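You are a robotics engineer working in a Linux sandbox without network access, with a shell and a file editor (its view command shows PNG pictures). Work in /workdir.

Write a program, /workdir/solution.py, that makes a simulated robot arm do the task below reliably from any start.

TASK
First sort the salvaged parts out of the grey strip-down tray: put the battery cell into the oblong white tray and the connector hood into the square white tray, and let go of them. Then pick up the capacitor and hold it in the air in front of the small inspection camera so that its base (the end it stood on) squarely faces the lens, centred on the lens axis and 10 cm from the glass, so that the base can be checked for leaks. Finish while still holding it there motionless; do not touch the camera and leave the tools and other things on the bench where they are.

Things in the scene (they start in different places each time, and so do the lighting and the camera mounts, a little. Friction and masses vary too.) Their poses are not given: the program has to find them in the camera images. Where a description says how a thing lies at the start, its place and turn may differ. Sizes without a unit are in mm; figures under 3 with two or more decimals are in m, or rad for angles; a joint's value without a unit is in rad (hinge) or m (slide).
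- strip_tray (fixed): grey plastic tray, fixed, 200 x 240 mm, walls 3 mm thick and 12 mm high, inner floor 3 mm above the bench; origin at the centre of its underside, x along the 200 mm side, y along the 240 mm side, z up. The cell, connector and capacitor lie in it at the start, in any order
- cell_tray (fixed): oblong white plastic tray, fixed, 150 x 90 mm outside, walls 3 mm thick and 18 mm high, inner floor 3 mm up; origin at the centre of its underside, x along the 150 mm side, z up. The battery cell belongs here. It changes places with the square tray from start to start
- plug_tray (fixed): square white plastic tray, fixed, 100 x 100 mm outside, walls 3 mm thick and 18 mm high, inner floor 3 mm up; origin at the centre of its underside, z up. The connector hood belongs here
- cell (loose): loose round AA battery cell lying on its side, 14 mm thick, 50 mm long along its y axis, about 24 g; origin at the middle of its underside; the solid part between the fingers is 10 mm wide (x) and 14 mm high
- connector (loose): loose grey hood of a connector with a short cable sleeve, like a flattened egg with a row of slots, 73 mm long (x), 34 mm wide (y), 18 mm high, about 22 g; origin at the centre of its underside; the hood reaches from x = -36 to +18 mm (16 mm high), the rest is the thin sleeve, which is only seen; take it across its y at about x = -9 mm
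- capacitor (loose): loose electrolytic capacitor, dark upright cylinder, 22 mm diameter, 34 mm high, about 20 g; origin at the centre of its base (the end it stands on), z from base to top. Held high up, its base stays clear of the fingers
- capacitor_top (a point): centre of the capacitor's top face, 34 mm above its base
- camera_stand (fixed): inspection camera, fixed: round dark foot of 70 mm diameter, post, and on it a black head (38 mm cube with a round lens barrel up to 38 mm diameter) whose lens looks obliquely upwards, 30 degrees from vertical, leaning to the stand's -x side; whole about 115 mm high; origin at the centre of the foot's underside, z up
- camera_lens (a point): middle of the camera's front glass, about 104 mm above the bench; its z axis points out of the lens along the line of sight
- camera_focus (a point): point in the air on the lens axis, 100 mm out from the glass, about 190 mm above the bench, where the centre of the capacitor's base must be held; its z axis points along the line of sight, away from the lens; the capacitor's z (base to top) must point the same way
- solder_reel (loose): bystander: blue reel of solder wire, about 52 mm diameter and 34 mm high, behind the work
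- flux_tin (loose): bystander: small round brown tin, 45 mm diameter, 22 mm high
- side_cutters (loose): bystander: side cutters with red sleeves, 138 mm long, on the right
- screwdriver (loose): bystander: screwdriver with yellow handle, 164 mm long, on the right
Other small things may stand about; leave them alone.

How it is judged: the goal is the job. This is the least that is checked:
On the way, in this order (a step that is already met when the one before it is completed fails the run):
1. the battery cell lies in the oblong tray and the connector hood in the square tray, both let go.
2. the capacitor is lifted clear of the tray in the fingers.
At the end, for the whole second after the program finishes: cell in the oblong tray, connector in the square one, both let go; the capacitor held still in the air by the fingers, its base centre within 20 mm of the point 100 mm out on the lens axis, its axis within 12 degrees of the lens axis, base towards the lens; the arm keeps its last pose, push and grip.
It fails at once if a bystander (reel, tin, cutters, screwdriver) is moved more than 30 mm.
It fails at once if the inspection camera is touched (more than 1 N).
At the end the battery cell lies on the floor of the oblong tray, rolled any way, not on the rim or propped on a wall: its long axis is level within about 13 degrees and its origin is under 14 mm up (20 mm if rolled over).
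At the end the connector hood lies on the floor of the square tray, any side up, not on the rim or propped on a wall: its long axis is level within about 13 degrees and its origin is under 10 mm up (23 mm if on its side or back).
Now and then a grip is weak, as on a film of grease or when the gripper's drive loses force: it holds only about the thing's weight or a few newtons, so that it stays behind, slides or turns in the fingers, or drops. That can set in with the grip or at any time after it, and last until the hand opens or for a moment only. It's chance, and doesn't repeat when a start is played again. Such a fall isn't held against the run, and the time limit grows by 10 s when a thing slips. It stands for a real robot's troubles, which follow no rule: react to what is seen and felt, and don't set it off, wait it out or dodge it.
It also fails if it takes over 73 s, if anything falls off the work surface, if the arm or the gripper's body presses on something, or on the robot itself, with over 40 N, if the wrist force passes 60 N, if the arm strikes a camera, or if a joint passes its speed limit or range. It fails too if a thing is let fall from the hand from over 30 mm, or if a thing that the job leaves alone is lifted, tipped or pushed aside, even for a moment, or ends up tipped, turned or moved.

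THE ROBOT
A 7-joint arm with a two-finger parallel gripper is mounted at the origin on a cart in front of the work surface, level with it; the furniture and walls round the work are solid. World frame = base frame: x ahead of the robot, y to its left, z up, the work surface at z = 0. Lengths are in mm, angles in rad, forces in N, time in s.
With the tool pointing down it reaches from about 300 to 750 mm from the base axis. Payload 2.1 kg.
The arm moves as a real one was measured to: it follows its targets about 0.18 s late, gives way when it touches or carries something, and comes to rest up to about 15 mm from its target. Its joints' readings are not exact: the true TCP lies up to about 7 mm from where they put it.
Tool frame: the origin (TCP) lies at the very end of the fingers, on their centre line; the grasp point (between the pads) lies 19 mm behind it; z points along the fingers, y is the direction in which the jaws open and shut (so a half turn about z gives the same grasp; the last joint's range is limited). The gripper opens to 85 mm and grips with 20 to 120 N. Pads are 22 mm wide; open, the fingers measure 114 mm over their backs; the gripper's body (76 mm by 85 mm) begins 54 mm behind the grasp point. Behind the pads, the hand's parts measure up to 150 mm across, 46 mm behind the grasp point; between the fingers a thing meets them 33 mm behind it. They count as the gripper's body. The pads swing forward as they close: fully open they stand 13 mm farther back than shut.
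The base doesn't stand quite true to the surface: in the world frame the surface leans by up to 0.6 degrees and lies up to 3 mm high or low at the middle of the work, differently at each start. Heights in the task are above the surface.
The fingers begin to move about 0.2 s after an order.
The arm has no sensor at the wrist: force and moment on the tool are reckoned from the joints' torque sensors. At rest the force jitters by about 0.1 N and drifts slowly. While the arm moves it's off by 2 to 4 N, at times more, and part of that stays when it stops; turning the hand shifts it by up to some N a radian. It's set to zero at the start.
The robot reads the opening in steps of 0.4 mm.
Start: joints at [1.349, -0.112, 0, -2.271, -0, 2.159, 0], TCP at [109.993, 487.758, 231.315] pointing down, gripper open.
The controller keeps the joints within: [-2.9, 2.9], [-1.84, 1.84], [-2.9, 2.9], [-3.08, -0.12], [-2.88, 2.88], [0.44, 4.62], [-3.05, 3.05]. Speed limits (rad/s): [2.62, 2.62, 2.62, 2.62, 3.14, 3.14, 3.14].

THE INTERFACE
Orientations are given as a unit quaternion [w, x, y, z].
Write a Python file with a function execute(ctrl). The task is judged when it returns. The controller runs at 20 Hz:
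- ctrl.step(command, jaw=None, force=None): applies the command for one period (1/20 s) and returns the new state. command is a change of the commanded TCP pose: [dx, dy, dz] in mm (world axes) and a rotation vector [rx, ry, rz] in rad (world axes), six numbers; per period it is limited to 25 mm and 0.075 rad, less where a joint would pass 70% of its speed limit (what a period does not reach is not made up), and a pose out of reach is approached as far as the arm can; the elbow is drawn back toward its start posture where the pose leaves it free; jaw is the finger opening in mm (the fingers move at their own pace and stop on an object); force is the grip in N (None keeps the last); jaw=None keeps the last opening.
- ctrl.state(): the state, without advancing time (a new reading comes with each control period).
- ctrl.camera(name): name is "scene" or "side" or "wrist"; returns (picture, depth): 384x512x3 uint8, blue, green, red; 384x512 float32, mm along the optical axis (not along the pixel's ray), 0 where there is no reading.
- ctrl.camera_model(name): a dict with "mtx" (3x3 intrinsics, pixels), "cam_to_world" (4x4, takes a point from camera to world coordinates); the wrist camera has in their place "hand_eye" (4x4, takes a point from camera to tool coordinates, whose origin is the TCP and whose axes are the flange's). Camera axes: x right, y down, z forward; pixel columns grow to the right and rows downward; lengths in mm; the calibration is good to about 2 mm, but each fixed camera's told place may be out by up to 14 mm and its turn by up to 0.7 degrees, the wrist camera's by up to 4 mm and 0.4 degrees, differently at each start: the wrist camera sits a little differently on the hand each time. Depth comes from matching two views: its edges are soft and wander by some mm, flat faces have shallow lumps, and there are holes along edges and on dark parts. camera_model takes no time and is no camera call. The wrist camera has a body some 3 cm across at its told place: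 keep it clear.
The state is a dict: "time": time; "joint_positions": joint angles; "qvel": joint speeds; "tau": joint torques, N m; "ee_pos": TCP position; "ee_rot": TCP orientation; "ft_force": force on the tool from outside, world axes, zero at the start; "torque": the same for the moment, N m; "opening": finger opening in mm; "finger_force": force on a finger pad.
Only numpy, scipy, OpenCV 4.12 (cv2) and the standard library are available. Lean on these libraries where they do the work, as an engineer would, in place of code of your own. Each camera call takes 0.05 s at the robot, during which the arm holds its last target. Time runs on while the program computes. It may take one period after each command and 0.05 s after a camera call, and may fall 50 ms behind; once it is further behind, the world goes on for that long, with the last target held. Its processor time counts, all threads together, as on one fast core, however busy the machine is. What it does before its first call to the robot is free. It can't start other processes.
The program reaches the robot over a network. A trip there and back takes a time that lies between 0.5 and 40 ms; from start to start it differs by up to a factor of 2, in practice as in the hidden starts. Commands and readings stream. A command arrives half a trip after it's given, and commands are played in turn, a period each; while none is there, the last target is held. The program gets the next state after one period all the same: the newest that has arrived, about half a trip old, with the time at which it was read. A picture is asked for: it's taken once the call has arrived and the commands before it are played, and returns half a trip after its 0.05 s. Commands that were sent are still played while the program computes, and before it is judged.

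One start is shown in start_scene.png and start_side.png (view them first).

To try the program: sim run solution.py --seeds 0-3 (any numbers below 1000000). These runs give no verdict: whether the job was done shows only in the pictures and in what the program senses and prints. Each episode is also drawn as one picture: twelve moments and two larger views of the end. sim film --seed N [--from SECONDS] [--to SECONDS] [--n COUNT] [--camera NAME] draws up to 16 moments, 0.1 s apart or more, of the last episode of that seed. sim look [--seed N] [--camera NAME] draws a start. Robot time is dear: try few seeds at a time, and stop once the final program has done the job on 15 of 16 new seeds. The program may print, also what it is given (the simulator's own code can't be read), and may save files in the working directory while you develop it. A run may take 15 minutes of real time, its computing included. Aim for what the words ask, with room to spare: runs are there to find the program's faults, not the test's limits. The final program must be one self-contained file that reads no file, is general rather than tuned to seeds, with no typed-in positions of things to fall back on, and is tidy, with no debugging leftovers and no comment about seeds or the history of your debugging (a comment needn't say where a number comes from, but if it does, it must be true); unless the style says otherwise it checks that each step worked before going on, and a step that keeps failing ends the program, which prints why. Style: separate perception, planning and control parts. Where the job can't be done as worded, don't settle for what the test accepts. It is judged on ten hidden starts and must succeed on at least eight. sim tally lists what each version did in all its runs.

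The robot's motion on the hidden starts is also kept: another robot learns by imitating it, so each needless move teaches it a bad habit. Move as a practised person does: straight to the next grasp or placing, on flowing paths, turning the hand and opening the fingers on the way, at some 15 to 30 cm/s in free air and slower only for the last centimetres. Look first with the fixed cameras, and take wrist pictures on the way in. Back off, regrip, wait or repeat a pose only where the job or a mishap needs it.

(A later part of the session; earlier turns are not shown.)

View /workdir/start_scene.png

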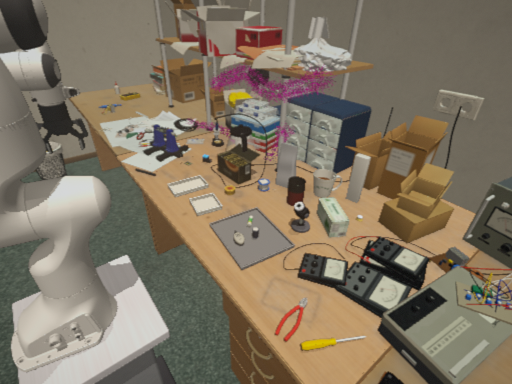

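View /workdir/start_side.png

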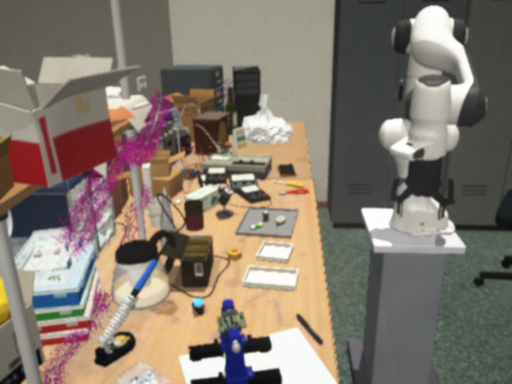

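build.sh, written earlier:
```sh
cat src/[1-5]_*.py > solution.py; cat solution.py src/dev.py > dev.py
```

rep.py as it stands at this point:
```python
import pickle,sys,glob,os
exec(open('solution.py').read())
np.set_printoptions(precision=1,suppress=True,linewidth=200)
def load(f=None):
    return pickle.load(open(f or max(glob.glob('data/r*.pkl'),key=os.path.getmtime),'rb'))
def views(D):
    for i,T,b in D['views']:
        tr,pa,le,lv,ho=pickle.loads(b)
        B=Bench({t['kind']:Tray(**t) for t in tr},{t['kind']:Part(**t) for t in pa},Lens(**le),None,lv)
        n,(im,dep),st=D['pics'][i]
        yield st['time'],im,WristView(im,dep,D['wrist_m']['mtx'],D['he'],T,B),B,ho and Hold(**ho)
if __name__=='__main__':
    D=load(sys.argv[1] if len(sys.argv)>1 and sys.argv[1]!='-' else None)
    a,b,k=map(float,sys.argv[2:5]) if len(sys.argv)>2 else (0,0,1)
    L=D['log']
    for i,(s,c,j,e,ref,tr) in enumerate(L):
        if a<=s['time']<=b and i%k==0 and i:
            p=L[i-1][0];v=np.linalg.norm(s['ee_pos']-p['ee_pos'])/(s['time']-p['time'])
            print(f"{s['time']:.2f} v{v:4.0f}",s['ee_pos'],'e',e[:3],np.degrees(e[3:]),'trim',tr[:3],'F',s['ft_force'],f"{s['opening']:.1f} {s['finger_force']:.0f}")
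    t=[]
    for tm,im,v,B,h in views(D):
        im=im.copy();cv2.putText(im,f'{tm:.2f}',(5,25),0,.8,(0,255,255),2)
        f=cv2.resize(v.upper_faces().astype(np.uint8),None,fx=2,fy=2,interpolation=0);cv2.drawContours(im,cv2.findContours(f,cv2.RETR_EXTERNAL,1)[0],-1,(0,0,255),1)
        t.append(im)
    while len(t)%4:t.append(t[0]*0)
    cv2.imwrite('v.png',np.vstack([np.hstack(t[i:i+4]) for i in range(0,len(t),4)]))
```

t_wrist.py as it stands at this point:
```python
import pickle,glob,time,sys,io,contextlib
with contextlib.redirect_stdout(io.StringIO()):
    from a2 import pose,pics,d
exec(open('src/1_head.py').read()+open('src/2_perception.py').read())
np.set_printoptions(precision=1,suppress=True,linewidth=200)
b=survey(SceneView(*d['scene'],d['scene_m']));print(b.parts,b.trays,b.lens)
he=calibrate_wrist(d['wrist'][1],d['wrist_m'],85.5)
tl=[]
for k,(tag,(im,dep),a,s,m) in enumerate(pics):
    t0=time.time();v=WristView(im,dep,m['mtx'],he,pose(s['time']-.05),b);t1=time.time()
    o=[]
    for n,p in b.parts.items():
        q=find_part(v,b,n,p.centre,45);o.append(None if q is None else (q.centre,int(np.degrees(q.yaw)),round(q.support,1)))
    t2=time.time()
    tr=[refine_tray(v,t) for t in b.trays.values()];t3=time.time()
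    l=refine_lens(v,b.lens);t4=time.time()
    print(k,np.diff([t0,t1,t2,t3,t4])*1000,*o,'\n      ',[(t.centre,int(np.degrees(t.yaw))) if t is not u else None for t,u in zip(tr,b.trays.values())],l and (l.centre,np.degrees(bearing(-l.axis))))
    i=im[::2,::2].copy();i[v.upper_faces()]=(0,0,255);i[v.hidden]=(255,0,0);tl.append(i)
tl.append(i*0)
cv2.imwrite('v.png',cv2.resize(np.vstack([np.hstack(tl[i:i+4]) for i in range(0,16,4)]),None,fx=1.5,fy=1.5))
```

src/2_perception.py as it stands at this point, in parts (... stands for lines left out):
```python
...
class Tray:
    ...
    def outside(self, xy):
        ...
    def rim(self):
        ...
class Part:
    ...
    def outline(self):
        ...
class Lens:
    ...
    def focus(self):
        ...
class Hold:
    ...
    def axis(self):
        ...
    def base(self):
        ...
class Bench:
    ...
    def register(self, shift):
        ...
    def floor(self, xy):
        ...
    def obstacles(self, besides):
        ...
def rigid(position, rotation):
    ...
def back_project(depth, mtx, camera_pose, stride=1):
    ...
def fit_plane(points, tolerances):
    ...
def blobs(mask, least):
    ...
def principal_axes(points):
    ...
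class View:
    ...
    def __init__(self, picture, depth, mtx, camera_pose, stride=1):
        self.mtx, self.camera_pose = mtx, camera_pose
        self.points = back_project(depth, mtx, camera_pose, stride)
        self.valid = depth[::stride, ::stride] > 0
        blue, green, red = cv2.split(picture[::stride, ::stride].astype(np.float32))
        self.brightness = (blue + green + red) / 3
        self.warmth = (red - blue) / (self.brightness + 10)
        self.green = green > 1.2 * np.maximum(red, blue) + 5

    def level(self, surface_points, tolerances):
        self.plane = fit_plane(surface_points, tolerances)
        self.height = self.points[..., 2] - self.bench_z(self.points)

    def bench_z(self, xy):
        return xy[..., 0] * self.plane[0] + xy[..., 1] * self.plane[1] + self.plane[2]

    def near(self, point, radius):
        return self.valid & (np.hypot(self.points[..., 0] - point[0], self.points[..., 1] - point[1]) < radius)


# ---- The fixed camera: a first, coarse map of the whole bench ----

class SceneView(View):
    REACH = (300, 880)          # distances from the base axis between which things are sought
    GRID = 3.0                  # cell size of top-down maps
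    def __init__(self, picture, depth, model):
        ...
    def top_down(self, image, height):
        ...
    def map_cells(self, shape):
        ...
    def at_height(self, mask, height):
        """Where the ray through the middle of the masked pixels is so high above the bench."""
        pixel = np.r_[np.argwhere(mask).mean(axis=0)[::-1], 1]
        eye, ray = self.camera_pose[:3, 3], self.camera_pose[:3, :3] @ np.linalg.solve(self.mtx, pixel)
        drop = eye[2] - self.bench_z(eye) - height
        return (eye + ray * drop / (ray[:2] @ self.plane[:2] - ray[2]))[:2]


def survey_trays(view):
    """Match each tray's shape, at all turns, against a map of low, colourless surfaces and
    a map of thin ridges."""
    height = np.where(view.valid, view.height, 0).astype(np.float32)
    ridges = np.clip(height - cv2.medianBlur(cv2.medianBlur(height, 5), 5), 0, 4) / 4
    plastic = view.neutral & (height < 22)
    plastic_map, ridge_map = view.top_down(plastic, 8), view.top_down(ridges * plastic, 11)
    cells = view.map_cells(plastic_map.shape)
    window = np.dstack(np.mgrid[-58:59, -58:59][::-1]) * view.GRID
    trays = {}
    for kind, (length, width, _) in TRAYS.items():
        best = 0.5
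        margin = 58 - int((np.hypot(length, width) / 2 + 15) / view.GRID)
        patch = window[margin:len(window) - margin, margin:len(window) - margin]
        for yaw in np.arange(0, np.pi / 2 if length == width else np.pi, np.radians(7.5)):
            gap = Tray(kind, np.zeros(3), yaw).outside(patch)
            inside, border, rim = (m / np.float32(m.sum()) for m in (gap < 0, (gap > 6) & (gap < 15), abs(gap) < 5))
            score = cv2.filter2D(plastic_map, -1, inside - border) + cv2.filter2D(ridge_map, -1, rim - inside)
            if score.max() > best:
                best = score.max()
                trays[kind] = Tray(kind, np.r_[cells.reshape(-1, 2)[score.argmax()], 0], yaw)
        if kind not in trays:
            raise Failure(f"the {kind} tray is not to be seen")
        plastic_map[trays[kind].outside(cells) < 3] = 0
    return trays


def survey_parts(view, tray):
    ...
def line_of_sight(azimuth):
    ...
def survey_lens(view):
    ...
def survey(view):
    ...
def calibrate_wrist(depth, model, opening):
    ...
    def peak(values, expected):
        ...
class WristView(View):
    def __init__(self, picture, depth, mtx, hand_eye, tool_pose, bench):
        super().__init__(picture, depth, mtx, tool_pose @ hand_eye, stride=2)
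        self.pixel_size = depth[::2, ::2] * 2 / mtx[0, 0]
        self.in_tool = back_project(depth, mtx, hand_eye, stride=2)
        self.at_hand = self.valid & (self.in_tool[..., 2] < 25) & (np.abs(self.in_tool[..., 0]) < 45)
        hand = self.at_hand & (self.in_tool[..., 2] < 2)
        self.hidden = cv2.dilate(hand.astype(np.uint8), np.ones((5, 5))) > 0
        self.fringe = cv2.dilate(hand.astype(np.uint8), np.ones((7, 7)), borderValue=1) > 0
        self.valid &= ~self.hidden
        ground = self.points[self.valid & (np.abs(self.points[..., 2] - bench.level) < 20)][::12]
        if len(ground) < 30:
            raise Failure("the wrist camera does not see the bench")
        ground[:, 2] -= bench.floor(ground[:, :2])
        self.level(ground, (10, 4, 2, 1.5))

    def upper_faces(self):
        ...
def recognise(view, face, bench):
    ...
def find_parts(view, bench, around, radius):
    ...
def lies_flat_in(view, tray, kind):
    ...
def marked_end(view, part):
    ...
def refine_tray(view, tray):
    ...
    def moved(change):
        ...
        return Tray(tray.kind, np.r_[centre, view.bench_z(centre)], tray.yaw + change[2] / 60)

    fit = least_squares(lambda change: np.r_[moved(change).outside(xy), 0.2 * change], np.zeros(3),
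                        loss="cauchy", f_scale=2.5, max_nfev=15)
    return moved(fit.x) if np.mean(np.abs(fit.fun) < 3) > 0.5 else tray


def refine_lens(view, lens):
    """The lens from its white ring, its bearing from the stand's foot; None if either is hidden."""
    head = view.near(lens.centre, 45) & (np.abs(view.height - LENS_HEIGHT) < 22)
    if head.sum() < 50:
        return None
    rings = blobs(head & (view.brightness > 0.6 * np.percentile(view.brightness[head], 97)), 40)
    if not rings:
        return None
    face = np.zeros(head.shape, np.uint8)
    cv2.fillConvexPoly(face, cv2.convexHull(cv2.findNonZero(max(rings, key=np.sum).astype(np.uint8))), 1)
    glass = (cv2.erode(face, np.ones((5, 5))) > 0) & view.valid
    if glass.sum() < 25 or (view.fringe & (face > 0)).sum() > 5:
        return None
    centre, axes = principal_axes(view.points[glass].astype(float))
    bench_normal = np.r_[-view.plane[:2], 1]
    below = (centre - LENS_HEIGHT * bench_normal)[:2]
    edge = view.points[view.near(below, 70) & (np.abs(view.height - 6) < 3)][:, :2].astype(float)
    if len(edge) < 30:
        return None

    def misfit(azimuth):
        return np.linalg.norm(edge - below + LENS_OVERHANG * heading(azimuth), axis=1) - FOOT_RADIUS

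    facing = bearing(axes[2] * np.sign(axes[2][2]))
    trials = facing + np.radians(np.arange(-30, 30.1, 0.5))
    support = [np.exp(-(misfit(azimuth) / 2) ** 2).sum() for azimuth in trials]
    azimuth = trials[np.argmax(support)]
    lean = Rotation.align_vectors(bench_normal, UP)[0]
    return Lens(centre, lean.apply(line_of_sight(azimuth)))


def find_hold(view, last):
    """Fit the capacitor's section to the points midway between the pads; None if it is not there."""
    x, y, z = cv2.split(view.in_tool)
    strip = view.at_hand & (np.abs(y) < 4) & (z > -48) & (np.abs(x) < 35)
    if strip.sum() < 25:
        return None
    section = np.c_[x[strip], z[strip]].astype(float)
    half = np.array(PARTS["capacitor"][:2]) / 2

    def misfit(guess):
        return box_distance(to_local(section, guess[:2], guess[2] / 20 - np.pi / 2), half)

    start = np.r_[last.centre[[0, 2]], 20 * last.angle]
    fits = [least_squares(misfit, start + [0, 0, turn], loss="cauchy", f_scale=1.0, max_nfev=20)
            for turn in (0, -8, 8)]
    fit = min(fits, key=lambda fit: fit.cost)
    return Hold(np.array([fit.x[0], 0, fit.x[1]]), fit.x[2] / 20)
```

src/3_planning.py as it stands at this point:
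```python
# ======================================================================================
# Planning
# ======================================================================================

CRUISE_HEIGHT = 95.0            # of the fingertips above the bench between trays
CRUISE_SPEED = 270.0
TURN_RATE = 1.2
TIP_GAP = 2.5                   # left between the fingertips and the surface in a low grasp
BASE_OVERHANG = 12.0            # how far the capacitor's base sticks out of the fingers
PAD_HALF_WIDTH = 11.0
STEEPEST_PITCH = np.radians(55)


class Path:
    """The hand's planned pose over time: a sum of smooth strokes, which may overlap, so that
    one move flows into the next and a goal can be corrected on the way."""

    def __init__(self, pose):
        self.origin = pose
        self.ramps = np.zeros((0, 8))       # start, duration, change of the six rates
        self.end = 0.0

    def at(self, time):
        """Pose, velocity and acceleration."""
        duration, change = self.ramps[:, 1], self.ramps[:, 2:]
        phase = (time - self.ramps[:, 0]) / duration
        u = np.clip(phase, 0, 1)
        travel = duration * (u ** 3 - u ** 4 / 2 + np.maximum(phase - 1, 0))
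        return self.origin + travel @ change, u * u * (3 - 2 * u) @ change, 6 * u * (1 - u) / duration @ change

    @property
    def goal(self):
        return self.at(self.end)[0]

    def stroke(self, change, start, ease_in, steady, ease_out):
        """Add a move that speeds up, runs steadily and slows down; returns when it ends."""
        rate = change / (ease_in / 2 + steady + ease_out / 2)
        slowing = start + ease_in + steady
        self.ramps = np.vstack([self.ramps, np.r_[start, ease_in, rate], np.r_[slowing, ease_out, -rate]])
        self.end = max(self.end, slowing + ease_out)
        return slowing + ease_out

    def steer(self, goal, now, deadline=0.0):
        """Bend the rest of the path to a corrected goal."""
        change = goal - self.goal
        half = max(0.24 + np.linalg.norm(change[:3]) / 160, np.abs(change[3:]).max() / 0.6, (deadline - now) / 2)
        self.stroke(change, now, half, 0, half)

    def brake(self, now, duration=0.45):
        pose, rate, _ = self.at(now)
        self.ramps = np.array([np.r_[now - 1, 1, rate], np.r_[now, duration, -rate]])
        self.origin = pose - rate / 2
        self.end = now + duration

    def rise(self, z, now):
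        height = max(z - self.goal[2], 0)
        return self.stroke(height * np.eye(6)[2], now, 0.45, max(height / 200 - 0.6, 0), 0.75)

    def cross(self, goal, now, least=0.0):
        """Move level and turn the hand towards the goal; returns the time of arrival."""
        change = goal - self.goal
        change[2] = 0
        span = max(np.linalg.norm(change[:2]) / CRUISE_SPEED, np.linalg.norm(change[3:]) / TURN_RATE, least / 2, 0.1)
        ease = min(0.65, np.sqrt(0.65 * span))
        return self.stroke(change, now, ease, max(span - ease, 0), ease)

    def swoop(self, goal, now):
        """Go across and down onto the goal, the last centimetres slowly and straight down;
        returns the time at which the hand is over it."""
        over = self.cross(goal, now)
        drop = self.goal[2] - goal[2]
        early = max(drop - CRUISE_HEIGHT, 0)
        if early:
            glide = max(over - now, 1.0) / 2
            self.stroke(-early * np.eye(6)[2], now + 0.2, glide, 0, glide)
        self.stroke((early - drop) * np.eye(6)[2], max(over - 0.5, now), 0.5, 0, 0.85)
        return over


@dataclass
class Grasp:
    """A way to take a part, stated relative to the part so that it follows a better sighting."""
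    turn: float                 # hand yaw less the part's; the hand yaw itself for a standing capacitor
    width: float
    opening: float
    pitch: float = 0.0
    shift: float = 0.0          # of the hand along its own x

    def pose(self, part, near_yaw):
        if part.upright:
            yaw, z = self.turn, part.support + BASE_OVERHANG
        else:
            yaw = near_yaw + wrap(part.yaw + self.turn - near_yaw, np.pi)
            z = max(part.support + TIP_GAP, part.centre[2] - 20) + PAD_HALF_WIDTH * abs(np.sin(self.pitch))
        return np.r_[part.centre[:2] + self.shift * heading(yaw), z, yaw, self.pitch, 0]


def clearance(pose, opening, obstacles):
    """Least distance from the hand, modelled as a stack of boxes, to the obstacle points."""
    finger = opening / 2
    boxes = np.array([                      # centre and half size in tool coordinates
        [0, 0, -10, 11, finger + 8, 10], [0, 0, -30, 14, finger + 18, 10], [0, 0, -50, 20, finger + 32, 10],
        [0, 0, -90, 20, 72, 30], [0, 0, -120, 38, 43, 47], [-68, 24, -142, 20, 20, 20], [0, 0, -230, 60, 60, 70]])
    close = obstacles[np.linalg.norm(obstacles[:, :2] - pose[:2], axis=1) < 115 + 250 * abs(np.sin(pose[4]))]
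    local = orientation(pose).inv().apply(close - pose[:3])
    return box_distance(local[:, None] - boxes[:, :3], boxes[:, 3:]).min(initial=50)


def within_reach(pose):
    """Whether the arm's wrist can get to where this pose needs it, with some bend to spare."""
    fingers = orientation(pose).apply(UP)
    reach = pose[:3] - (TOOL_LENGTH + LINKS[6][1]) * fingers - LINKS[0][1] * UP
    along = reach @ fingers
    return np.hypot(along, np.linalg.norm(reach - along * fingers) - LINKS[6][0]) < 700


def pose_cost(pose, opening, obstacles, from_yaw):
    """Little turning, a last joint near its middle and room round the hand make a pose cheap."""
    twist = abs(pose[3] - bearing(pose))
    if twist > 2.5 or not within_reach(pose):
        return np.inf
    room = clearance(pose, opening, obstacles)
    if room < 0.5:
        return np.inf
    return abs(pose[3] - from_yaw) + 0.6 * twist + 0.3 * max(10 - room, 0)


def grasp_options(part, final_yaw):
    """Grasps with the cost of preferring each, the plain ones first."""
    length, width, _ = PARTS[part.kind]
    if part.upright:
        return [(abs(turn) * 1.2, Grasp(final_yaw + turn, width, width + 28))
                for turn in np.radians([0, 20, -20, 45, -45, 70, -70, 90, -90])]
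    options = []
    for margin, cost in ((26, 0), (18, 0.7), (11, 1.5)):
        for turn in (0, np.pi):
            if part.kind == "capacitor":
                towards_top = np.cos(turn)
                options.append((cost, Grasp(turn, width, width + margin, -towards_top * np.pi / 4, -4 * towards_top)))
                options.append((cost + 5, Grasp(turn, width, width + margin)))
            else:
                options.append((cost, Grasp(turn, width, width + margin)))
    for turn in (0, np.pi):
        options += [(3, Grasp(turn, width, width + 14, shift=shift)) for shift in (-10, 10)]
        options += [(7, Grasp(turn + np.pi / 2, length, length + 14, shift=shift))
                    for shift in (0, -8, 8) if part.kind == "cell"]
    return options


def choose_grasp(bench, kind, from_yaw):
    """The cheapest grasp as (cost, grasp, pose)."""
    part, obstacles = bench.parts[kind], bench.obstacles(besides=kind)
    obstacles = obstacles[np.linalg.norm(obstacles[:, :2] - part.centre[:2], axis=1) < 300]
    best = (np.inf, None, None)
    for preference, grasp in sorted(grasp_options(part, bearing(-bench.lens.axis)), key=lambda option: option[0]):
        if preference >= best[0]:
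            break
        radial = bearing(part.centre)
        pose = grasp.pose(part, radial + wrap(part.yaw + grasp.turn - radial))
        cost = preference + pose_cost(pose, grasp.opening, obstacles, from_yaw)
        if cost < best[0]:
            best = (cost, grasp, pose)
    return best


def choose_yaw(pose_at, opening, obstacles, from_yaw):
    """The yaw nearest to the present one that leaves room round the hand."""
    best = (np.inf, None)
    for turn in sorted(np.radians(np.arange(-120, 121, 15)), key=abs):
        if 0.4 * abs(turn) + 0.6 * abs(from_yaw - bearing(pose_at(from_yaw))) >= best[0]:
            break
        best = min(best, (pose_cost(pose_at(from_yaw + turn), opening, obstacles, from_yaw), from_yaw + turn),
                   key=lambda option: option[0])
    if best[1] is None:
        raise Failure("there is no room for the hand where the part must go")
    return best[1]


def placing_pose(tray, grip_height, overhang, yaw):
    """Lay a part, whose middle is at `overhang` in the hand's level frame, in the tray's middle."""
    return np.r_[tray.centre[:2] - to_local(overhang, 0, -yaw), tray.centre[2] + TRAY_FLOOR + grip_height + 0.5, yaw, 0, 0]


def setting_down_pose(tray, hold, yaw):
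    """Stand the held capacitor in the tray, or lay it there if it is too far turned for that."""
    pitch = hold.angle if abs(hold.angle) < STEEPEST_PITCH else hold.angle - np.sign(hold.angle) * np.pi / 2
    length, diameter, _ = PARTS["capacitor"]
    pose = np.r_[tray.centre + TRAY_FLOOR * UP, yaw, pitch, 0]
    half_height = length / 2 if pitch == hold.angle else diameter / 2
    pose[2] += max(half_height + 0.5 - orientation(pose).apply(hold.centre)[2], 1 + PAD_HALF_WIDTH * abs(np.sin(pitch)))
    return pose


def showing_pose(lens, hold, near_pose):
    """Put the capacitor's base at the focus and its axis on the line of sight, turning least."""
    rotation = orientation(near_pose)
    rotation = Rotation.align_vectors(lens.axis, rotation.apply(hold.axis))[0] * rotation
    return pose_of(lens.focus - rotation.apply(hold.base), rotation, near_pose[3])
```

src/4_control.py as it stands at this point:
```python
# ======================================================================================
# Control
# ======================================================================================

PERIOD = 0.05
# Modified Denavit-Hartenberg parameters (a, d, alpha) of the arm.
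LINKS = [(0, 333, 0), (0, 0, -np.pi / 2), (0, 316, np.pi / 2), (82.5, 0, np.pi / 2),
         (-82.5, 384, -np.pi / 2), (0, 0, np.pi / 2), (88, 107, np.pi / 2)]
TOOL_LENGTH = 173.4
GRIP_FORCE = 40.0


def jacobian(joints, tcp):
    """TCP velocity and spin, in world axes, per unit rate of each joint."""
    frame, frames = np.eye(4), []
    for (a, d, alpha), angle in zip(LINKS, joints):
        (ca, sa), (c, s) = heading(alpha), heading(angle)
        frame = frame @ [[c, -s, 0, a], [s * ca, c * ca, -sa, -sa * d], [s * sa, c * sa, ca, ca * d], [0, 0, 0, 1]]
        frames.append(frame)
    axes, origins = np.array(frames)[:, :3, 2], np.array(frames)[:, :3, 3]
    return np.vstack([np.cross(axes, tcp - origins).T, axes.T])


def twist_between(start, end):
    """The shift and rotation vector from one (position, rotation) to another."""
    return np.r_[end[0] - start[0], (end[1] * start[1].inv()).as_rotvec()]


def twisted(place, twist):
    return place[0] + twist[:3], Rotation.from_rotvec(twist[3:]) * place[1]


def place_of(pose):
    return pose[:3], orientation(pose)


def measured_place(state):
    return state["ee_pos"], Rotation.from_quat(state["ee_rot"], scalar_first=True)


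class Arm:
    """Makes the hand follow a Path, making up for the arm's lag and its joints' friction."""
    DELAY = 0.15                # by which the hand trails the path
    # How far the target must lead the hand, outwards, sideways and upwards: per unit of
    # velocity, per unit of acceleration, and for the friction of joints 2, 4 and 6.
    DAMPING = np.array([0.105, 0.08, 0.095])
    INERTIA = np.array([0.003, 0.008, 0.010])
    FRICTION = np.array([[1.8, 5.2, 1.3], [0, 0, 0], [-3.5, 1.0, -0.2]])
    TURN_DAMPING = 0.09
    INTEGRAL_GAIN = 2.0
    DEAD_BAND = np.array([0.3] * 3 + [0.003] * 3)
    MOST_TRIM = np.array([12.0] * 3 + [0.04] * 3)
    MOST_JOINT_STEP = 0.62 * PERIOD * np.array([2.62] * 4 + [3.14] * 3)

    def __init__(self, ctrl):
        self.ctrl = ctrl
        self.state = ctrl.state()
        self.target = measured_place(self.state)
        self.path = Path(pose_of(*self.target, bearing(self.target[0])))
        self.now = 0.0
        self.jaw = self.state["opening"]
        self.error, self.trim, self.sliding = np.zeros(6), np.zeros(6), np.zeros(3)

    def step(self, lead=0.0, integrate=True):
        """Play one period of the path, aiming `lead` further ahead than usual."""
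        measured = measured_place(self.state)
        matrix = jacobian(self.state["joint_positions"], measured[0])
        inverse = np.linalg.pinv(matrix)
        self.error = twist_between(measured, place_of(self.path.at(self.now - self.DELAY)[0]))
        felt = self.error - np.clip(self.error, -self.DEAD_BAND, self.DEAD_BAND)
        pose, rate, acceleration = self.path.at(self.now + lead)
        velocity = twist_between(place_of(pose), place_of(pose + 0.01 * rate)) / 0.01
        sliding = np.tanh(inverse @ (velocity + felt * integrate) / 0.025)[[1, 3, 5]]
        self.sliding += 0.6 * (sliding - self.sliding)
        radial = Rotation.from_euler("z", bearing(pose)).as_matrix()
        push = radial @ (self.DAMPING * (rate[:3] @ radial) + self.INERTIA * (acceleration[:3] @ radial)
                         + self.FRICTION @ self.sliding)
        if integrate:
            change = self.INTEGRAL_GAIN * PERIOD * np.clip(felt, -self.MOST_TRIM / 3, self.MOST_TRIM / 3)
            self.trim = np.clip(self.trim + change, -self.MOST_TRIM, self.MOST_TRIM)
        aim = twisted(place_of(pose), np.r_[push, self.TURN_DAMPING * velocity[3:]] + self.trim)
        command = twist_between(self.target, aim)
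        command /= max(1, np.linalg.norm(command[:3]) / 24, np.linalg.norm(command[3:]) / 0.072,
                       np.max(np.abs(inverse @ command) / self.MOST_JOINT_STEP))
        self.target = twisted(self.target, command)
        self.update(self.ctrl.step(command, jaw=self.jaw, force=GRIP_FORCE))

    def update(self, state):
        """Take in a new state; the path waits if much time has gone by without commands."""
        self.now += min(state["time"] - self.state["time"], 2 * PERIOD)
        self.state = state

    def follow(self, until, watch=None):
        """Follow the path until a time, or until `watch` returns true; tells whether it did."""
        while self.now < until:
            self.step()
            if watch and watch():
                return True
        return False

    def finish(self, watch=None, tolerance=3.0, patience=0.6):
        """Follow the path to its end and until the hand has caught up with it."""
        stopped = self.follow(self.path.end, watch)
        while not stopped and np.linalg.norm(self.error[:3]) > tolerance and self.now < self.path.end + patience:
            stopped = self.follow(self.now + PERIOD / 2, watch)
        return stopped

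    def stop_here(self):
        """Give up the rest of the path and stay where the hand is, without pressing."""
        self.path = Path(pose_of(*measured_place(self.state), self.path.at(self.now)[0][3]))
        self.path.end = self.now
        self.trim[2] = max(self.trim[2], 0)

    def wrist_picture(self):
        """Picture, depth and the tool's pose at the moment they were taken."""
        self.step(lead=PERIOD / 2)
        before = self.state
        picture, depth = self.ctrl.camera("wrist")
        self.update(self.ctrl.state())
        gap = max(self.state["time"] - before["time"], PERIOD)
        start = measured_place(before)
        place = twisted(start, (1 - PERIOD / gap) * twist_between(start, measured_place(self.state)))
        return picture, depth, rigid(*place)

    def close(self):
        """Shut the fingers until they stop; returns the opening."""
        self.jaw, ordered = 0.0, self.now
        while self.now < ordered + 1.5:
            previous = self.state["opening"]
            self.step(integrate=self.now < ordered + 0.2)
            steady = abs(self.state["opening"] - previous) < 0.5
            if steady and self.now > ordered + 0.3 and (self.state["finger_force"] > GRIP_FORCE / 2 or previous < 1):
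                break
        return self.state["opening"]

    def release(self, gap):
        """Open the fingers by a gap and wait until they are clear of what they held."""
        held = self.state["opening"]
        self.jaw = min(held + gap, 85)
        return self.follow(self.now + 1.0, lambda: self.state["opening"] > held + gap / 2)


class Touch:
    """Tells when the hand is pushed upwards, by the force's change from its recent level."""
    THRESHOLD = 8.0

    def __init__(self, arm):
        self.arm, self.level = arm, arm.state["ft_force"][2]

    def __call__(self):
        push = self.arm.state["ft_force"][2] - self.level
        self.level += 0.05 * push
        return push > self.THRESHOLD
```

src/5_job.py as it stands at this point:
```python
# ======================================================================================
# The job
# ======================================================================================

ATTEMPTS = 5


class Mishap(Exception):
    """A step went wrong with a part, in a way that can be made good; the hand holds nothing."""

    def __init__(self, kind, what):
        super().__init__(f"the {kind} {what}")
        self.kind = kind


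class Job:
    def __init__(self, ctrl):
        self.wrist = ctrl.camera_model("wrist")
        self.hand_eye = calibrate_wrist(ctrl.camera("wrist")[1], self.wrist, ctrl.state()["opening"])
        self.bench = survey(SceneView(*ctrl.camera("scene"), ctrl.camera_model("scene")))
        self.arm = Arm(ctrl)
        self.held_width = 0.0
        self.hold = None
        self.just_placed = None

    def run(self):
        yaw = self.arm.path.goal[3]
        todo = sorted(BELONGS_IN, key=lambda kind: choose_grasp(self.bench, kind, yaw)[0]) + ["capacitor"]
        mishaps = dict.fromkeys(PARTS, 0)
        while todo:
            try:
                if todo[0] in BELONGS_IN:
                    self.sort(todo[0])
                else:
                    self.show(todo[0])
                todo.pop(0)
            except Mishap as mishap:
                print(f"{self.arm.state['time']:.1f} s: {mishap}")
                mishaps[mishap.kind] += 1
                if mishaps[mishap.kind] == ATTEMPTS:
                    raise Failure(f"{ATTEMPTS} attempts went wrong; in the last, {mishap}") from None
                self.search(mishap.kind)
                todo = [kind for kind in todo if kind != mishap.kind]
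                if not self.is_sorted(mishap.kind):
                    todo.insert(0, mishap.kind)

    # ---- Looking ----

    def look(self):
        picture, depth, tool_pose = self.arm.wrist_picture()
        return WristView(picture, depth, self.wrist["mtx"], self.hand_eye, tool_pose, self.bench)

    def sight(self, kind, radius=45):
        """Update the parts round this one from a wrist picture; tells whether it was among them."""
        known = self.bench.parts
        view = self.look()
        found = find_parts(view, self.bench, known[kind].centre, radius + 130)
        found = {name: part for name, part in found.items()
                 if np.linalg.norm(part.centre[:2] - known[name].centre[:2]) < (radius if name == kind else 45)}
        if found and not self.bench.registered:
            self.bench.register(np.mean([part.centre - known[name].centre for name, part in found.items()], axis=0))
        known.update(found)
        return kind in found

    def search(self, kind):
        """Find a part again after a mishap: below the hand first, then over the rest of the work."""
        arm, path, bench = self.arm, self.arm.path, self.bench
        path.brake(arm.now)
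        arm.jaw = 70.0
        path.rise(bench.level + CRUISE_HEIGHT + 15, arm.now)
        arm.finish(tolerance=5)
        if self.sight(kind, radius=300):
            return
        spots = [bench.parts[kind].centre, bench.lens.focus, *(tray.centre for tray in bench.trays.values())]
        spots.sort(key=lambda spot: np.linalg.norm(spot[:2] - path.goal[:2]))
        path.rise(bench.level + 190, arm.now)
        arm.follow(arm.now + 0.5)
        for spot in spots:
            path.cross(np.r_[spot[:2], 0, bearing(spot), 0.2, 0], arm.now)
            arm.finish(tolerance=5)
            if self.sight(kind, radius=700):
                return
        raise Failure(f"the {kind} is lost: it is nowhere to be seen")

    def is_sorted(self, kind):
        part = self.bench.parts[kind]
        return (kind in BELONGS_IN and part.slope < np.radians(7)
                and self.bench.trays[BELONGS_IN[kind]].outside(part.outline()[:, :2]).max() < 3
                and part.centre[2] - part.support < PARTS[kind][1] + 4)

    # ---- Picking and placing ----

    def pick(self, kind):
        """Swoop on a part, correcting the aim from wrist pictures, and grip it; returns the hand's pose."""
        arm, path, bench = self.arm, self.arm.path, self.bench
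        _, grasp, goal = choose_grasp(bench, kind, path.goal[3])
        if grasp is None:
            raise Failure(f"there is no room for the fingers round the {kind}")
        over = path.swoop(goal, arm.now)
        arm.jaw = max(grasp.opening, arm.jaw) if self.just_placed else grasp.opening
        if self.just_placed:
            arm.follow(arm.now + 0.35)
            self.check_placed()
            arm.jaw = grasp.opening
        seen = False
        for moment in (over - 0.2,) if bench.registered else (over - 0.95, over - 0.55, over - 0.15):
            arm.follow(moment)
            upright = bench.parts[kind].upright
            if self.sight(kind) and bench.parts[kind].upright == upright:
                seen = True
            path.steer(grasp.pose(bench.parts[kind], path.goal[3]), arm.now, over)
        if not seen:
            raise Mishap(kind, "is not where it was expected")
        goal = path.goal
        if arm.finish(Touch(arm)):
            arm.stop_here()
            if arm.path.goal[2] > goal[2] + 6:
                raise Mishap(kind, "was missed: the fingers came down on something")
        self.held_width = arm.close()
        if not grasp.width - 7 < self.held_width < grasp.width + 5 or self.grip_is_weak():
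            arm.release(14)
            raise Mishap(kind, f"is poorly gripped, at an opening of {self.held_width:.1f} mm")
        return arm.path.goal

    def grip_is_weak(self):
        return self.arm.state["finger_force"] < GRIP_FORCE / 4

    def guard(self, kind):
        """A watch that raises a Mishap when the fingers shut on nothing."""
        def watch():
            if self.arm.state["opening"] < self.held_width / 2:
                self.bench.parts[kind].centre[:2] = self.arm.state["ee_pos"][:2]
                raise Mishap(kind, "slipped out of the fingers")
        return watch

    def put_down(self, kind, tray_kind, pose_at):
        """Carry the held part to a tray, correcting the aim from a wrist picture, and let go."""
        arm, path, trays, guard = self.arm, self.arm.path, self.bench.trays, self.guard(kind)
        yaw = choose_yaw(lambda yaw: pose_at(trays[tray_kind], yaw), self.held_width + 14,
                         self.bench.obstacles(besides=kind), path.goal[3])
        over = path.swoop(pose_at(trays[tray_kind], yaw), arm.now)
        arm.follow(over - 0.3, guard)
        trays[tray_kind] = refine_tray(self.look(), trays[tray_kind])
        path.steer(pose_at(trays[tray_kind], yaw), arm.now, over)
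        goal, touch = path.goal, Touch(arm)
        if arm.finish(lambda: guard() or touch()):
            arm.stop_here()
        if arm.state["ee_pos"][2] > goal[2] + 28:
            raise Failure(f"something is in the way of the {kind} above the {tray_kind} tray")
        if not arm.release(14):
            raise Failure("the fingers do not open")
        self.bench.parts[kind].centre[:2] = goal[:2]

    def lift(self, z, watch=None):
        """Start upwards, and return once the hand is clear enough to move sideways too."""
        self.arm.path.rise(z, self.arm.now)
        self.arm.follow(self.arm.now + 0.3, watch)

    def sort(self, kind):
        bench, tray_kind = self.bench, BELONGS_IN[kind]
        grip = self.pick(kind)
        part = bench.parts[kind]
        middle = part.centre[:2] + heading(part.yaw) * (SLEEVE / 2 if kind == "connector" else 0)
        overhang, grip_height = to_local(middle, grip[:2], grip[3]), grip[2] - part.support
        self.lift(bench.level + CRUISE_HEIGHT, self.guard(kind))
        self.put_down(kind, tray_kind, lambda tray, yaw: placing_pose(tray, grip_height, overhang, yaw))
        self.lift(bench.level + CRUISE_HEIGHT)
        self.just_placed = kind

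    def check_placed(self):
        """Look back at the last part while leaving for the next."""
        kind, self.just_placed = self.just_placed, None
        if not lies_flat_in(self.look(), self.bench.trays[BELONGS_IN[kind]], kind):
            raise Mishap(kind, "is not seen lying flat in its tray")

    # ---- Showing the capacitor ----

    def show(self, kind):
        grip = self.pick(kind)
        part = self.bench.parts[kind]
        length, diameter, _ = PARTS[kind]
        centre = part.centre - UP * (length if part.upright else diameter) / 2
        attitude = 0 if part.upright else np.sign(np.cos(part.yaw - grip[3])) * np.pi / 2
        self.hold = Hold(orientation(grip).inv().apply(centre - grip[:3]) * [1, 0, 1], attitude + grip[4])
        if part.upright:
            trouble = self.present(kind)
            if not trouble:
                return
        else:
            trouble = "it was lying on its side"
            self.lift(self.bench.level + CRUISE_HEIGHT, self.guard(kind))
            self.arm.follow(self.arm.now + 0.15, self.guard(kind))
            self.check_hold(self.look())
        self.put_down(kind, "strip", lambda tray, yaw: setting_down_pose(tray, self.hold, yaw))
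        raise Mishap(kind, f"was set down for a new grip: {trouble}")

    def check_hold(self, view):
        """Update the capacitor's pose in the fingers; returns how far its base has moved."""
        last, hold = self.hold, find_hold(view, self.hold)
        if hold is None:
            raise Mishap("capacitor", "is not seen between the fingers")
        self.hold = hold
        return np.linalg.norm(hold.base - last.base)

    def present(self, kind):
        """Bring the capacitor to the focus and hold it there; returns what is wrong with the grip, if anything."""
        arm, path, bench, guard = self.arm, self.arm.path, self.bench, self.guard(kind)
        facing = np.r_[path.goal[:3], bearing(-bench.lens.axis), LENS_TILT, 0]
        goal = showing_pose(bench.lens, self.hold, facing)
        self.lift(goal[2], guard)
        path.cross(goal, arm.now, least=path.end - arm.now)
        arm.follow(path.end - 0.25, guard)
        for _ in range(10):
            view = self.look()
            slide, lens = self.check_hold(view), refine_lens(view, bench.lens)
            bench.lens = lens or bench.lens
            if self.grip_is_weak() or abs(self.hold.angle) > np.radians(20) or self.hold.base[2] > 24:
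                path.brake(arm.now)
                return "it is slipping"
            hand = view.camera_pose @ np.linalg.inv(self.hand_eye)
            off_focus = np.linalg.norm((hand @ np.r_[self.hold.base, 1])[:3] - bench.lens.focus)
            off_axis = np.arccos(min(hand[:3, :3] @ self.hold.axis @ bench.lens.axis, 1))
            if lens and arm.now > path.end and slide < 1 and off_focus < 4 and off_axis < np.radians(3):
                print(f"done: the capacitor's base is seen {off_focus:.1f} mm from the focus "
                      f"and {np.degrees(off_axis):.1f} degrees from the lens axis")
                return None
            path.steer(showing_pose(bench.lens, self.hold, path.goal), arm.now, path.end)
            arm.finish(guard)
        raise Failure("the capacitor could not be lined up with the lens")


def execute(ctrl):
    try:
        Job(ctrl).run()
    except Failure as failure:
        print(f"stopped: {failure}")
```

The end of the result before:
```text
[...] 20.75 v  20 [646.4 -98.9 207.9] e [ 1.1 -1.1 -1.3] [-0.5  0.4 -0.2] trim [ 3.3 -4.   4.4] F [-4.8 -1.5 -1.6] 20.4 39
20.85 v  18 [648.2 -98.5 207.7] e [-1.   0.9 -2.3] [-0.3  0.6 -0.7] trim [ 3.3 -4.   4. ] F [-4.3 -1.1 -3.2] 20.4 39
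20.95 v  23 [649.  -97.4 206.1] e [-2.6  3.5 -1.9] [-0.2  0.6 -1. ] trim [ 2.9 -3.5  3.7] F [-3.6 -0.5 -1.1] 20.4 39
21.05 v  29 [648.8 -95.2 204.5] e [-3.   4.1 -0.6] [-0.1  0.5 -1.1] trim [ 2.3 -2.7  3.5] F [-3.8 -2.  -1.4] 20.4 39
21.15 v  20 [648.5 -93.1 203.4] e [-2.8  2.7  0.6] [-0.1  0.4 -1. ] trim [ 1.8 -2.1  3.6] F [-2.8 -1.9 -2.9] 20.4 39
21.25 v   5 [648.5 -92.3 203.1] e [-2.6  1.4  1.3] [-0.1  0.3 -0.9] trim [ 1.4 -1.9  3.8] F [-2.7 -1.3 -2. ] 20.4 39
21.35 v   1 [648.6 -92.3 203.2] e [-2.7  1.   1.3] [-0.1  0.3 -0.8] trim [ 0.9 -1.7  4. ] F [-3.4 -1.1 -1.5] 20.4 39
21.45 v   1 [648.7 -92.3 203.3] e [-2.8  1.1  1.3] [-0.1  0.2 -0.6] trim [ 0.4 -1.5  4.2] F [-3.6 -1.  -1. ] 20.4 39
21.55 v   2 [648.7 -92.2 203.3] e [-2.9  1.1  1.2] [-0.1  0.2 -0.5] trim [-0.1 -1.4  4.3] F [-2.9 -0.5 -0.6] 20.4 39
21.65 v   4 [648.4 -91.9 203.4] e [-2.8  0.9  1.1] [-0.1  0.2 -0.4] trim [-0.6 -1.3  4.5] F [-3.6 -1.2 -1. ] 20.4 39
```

```bash
cd /workdir; cat > t_lens.py <<'E'
from rep import *
import time
tiles=[]
for f in sorted(glob.glob('data/r*.pkl'))[-int(sys.argv[1]):]:
    D=load(f);print(f)
    for tm,im,v,B,h in views(D):
        t0=time.time();l=refine_lens(v,B.lens);t1=time.time()
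        if h is None and l is None: continue
        H=h and find_hold(v,h);t2=time.time()
        extra=''
        if l:
            g=v.near(l.centre,30)&(np.linalg.norm(v.points-l.centre,axis=-1)<10);c,ax=principal_axes(v.points[g].astype(float));n=ax[2]*np.sign(ax[2][2])
            extra=f"h {l.centre[2]-v.bench_z(l.centre):.1f} normal az {np.degrees(bearing(-n)):.1f} tilt {np.degrees(np.arccos(n[2])):.1f} lean {np.degrees(v.plane[:2])}"
            e=v.points[v.near(l.centre,75)&(np.abs(v.height-6)<3)][:,:2]-l.centre[:2]
            t=np.zeros((400,400,3),np.uint8)
            for p in e: cv2.circle(t,(int(200+p[0]*2.5),int(200-p[1]*2.5)),1,(255,255,255),-1)
            c=-l.axis[:2]*46;cv2.circle(t,(int(200+c[0]*2.5),int(200-c[1]*2.5)),87,(0,0,255),1);tiles.append(t)
        print(f' {tm:.2f}',l and (l.centre,round(np.degrees(bearing(-l.axis)),1),l.focus),extra,H and (H.centre,round(np.degrees(H.angle),1)),round((t1-t0)*1e3),round((t2-t1)*1e3))
while len(tiles)%4:tiles.append(tiles[0]*0)
cv2.imwrite('v.png',np.vstack([np.hstack(tiles[i:i+4]) for i in range(0,len(tiles),4)]))
E
python3 t_lens.py 2 | sed 's/array//g;s/np.float64//g'
```

View /workdir/v.png

```text
data/r215211065.pkl
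 23.06 None  (([ 2.9,  0. , -6.3]), (-0.3)) 2 15
 23.73 (([712.3,  47.8, 110.6]), (12.6), ([662.4,  36.7, 196.6])) h 103.8 normal az 8.4 tilt 29.8 lean [ 0.8 -0.6] (([ 2.8,  0. , -6.3]), (-0.5)) 8 15
 25.09 (([712.6,  51.2, 111.7]), (10.5), ([662.1,  41.9, 197.5])) h 103.7 normal az 7.1 tilt 31.5 lean [ 1.  -0.4] (([ 2.9,  0. , -6.3]), (-0.7)) 8 11
 25.70 (([713. ,  51.2, 112.2]), (9.2), ([662.2,  43. , 198. ])) h 103.8 normal az 4.5 tilt 30.5 lean [ 1.  -0.4] (([ 2.8,  0. , -6.3]), (-0.6)) 7 11
data/r215433553.pkl
 19.38 None  (([-2.1,  0. , -5.7]), (-0.7)) 2 16
 20.40 (([694.8, -69.8, 106.8]), (23.9), ([649.5, -89.8, 193.7])) h 103.4 normal az 19.7 tilt 28.2 lean [ 0.1 -0.9] (([-2. ,  0. , -5.6]), (-0.8)) 9 14
 21.76 (([695.3, -68.9, 107.4]), (23.7), ([649.8, -88.8, 194.2])) h 103.6 normal az 19.3 tilt 28.9 lean [ 0.2 -0.9] (([-2.1,  0. , -5.8]), (0.1)) 9 17
```

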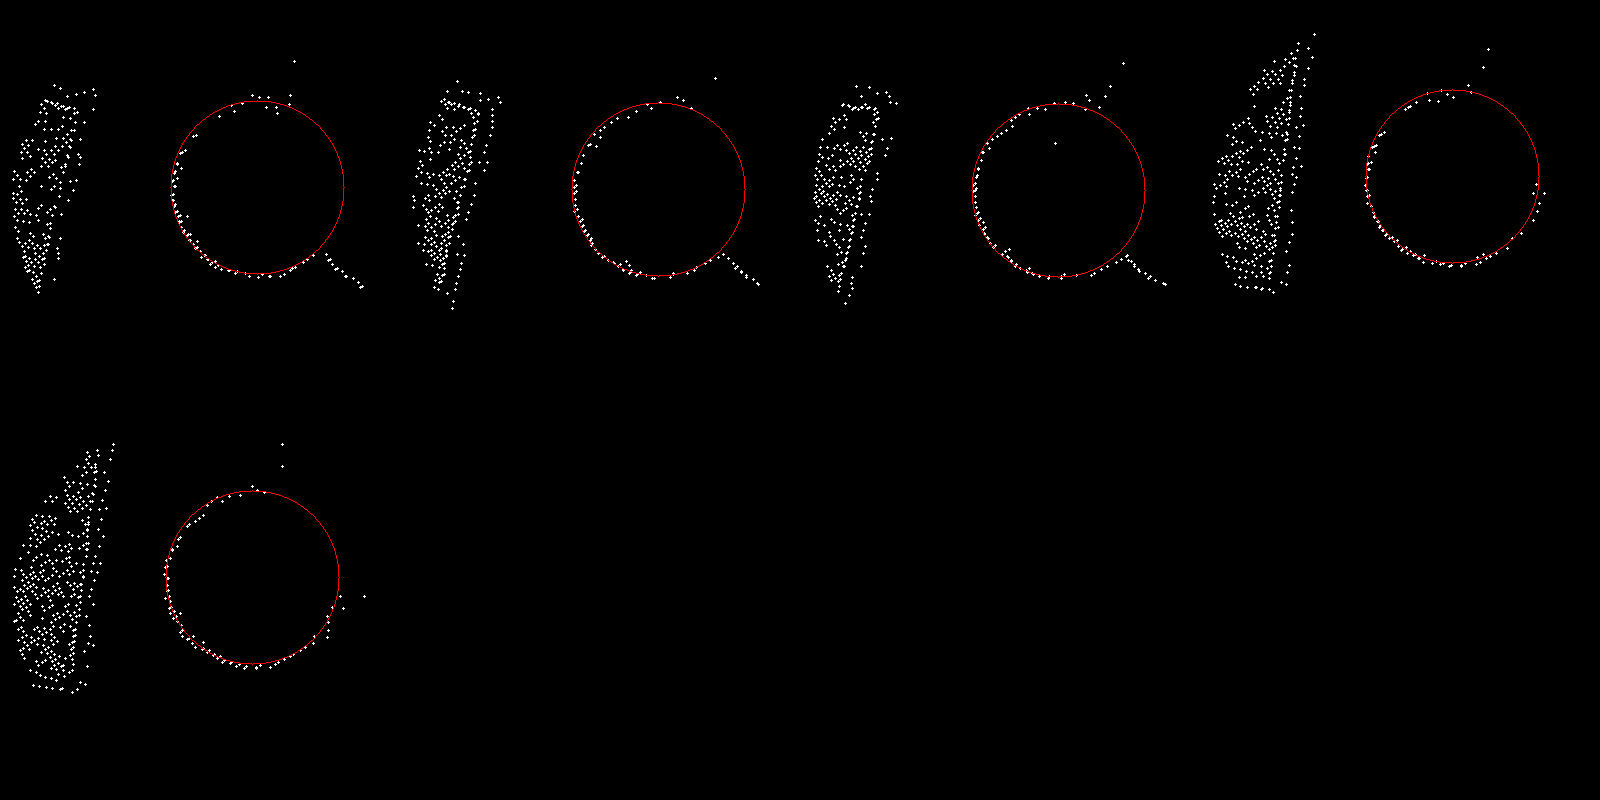

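```bash
cd /workdir; python3 - <<'E'
s=open('src/2_perception.py').read()
s=s.replace("self.mtx, self.camera_pose = mtx, camera_pose\n","self.mtx, self.camera_pose, self.stride = mtx, camera_pose, stride\n")
s=s.replace('''    def near(self, point, radius):''','''    def on_plane(self, mask, plane):
        """Where the ray through the middle of the masked pixels meets the plane z = a x + b y + c."""
        pixel = np.r_[np.argwhere(mask).mean(axis=0)[::-1] * self.stride, 1]
        eye, ray = self.camera_pose[:3, 3], self.camera_pose[:3, :3] @ np.linalg.solve(self.mtx, pixel)
        normal = np.r_[-plane[:2], 1]
        return eye + ray * (plane[2] - normal @ eye) / (normal @ ray)

    def near(self, point, radius):''')
a=s.index('        """Where the ray through the middle of the masked pixels is so high');b=s.index('def survey_trays')
s=s[:a]+'''        return self.on_plane(mask, self.plane + height * UP)[:2]


'''+s[b:]
s=s.replace('''        hand = self.at_hand & (self.in_tool[..., 2] < 2)
        self.hidden = cv2.dilate(hand.astype(np.uint8), np.ones((5, 5))) > 0
        self.fringe = cv2.dilate(hand.astype(np.uint8), np.ones((7, 7)), borderValue=1) > 0
        self.valid &= ~self.hidden
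''','''        self.valid &= cv2.dilate(self.at_hand.astype(np.uint8), np.ones((5, 5))) == 0
        self.fringe = cv2.dilate(self.at_hand.astype(np.uint8), np.ones((7, 7)), borderValue=1) > 0
''')
a=s.index('def refine_lens');b=s.index('def find_hold')
s=s[:a]+'''def refine_lens(view, lens):
    """The lens as the dark glass within its white ring, or None if it is hidden. Its bearing is
    the mean of two readings: the way the glass faces, and the way it overhangs the foot."""
    head = view.near(lens.centre, 45) & (np.abs(view.height - LENS_HEIGHT) < 22)
    if head.sum() < 50:
        return None
    bright = view.brightness > 0.6 * np.percentile(view.brightness[head], 97)
    rings = blobs(head & bright, 40)
    if not rings:
        return None
    face = np.zeros(head.shape, np.uint8)
    cv2.fillConvexPoly(face, cv2.convexHull(cv2.findNonZero(max(rings, key=np.sum).astype(np.uint8))), 1)
    face = cv2.erode(face, np.ones((3, 3))) > 0
    glass = max(blobs(face & ~bright, 15), key=np.sum, default=None)
    if glass is None or (glass & view.fringe).sum() > 2:
        return None
    front = face & head & (cv2.dilate(glass.astype(np.uint8), np.ones((5, 5))) > 0)
    if front.sum() < 30:
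        return None
    plane = fit_plane(view.points[front].astype(float), (15, 3, 1.5))
    centre, facing = view.on_plane(glass, plane), bearing(-plane)

    bench_normal = np.r_[-view.plane[:2], 1]
    below = (centre - LENS_HEIGHT * bench_normal)[:2]
    edge = view.points[view.near(below, 62) & (np.abs(view.height - 6) < 3)][:, :2]
    trials = facing + np.radians(np.arange(-25, 25.1, 0.5))
    feet = below - LENS_OVERHANG * heading(trials).T
    misfit = np.linalg.norm(edge - feet[:, None], axis=-1) - FOOT_RADIUS
    support = np.exp(-(misfit / 2) ** 2).sum(axis=1)
    overhanging = trials[support.argmax()] if support.max() > 15 else facing
    lean = Rotation.align_vectors(bench_normal, UP)[0]
    return Lens(centre, lean.apply(line_of_sight((facing + overhanging) / 2)))


'''+s[b:]
open('src/2_perception.py','w').write(s)

s=open('src/3_planning.py').read()
s=s.replace("TIP_GAP = 2.5 ","TIP_GAP = 4.0 ")
open('src/3_planning.py','w').write(s)

s=open('src/4_control.py').read()
s=s.replace("DAMPING = np.array([0.105, 0.08, 0.095])","DAMPING = np.array([[0.105, 0, -0.025], [0, 0.08, 0], [-0.01, 0, 0.095]])")
s=s.replace("self.DAMPING * (rate","self.DAMPING @ (rate")
a=s.index('    def finish(');b=s.index('    def stop_here')
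s=s[:a]+'''    def finish(self, watch=None, early=0.0):
        """Follow the path to its end, or so much earlier, and longer if the hand is off the path."""
        stopped = self.follow(self.path.end - early, watch)
        while not stopped and np.linalg.norm(self.error[:3]) > 4.5 and self.now < self.path.end + 0.8:
            stopped = self.follow(self.now + PERIOD / 2, watch)
        return stopped

'''+s[b:]
s=s.replace("self.step(integrate=self.now < ordered + 0.2)","self.step(integrate=self.now < ordered + 0.3)")
s=s.replace("GRIP_FORCE = 40.0\n","GRIP_FORCE = 40.0\nJAW_LEAD = 0.25                 # the fingers are ordered this long before the path ends\n")
open('src/4_control.py','w').write(s)

s=open('src/5_job.py').read()
s=s.replace("arm.finish(tolerance=5)","arm.finish()")
s=s.replace("arm.finish(Touch(arm))","arm.finish(Touch(arm), JAW_LEAD)").replace("arm.finish(lambda: guard() or touch())","arm.finish(lambda: guard() or touch(), JAW_LEAD - 0.1)")
s=s.replace("arm.follow(path.end - 0.25, guard)","arm.follow(path.end - 0.15, guard)")
s=s.replace("off_focus < 4 and","off_focus < 5 and")
s=s.replace('''path.end)
            arm.finish(guard)''','''path.end)
            arm.finish(guard, early=-arm.DELAY)''')
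open('src/5_job.py','w').write(s)
E
sh build.sh; sed -i 's/i\[v.hidden\]/i[v.fringe]/' t_wrist.py; python3 t_lens.py 2 | sed 's/array//g;s/np.float64//g'; sim run dev.py --seeds 2-5
```

```text
data/r215211065.pkl
 23.06 None  (([ 2.9,  0. , -6.3]), (-0.3)) 2 13
 23.73 (([712.6,  49.3, 110.9]), (6.9), ([661.8,  43.2, 196.9])) h 104.2 normal az 7.0 tilt 29.7 lean [ 0.9 -0.6] (([ 2.8,  0. , -6.3]), (-0.5)) 4 11
 25.09 (([713.1,  52.1, 112. ]), (6.5), ([662.1,  46.2, 197.8])) h 104.0 normal az 5.7 tilt 30.8 lean [ 1.  -0.4] (([ 2.9,  0. , -6.3]), (-0.7)) 3 9
 25.70 (([713.2,  51.8, 112.4]), (6.1), ([662. ,  46.4, 198.2])) h 104.0 normal az 5.2 tilt 30.5 lean [ 1.  -0.4] (([ 2.8,  0. , -6.3]), (-0.6)) 4 8
data/r215433553.pkl
 19.38 (([695.3, -68.9, 107.6]), (20.6), ([648.6, -86.4, 194.3])) h 103.8 normal az 21.5 tilt 30.3 lean [ 0.2 -0.9] (([-2.1,  0. , -5.7]), (-0.7)) 5 16
 20.40 (([695. , -68.8, 107.1]), (20.5), ([648.5, -86.2, 193.9])) h 103.7 normal az 20.0 tilt 28.4 lean [ 0.1 -0.9] (([-2. ,  0. , -5.6]), (-0.8)) 5 15
 21.76 (([695.5, -68.4, 107.7]), (20.6), ([648.9, -85.9, 194.4])) h 103.8 normal az 18.6 tilt 29.1 lean [ 0.2 -0.9] (([-2.1,  0. , -5.8]), (0.1)) 5 17
seed 2: ran (21.69 s, 0.42 s of it while the program computed)
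  peaks (forces smoothed over 0.04 s; joint_speed as a share of its limit): {'wrist_N': 5.13, 'joint_speed': 0.45}
  printed:
    done: the capacitor's base is seen 1.8 mm from the focus and 0.9 degrees from the lens axis
    azimuth scene/wrist [ -7.  -16.6] Hold(centre=array([-1. ,  0. , -4.9]), angle=np.float64(-0.020591804844181584))
    data/r215579210.pkl
seed 3: ran (22.57 s, 0.53 s of it while the program computed)
  peaks (forces smoothed over 0.04 s; joint_speed as a share of its limit): {'wrist_N': 5.89, 'joint_speed': 0.34}
  printed:
    done: the capacitor's base is seen 1.1 mm from the focus and 0.7 degrees from the lens axis
    azimuth scene/wrist [15.4  9.4] Hold(centre=array([-0.9,  0. , -6.5]), angle=np.float64(-0.03633436234002079))
    data/r215576388.pkl
seed 4: ran (22.05 s, 0.46 s of it while the program computed)
  peaks (forces smoothed over 0.04 s; joint_speed as a share of its limit): {'wrist_N': 5.46, 'joint_speed': 0.64}
  printed:
    done: the capacitor's base is seen 1.3 mm from the focus and 0.4 degrees from the lens axis
    azimuth scene/wrist [  5.8 -12.8] Hold(centre=array([-0.9,  0. , -4.9]), angle=np.float64(-0.009729825383775694))
    data/r215577834.pkl
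seed 5: ran (24.93 s, 0.47 s of it while the program computed)
  peaks (forces smoothed over 0.04 s; joint_speed as a share of its limit): {'wrist_N': 5.62, 'joint_speed': 0.66}
  printed:
    done: the capacitor's base is seen 4.9 mm from the focus and 0.6 degrees from the lens axis
    azimuth scene/wrist [ -9.  -19.6] Hold(centre=array([-0.6,  0. , -6.3]), angle=np.float64(-0.01752765409269809))
    data/r215583155.pkl
seed 2 drawn, picture: /workdir/pics/film_19_2.png
seed 3 drawn, picture: /workdir/pics/film_19_3.png
seed 4 drawn, picture: /workdir/pics/film_19_4.png
seed 5 drawn, picture: /workdir/pics/film_19_5.png
4 run
```

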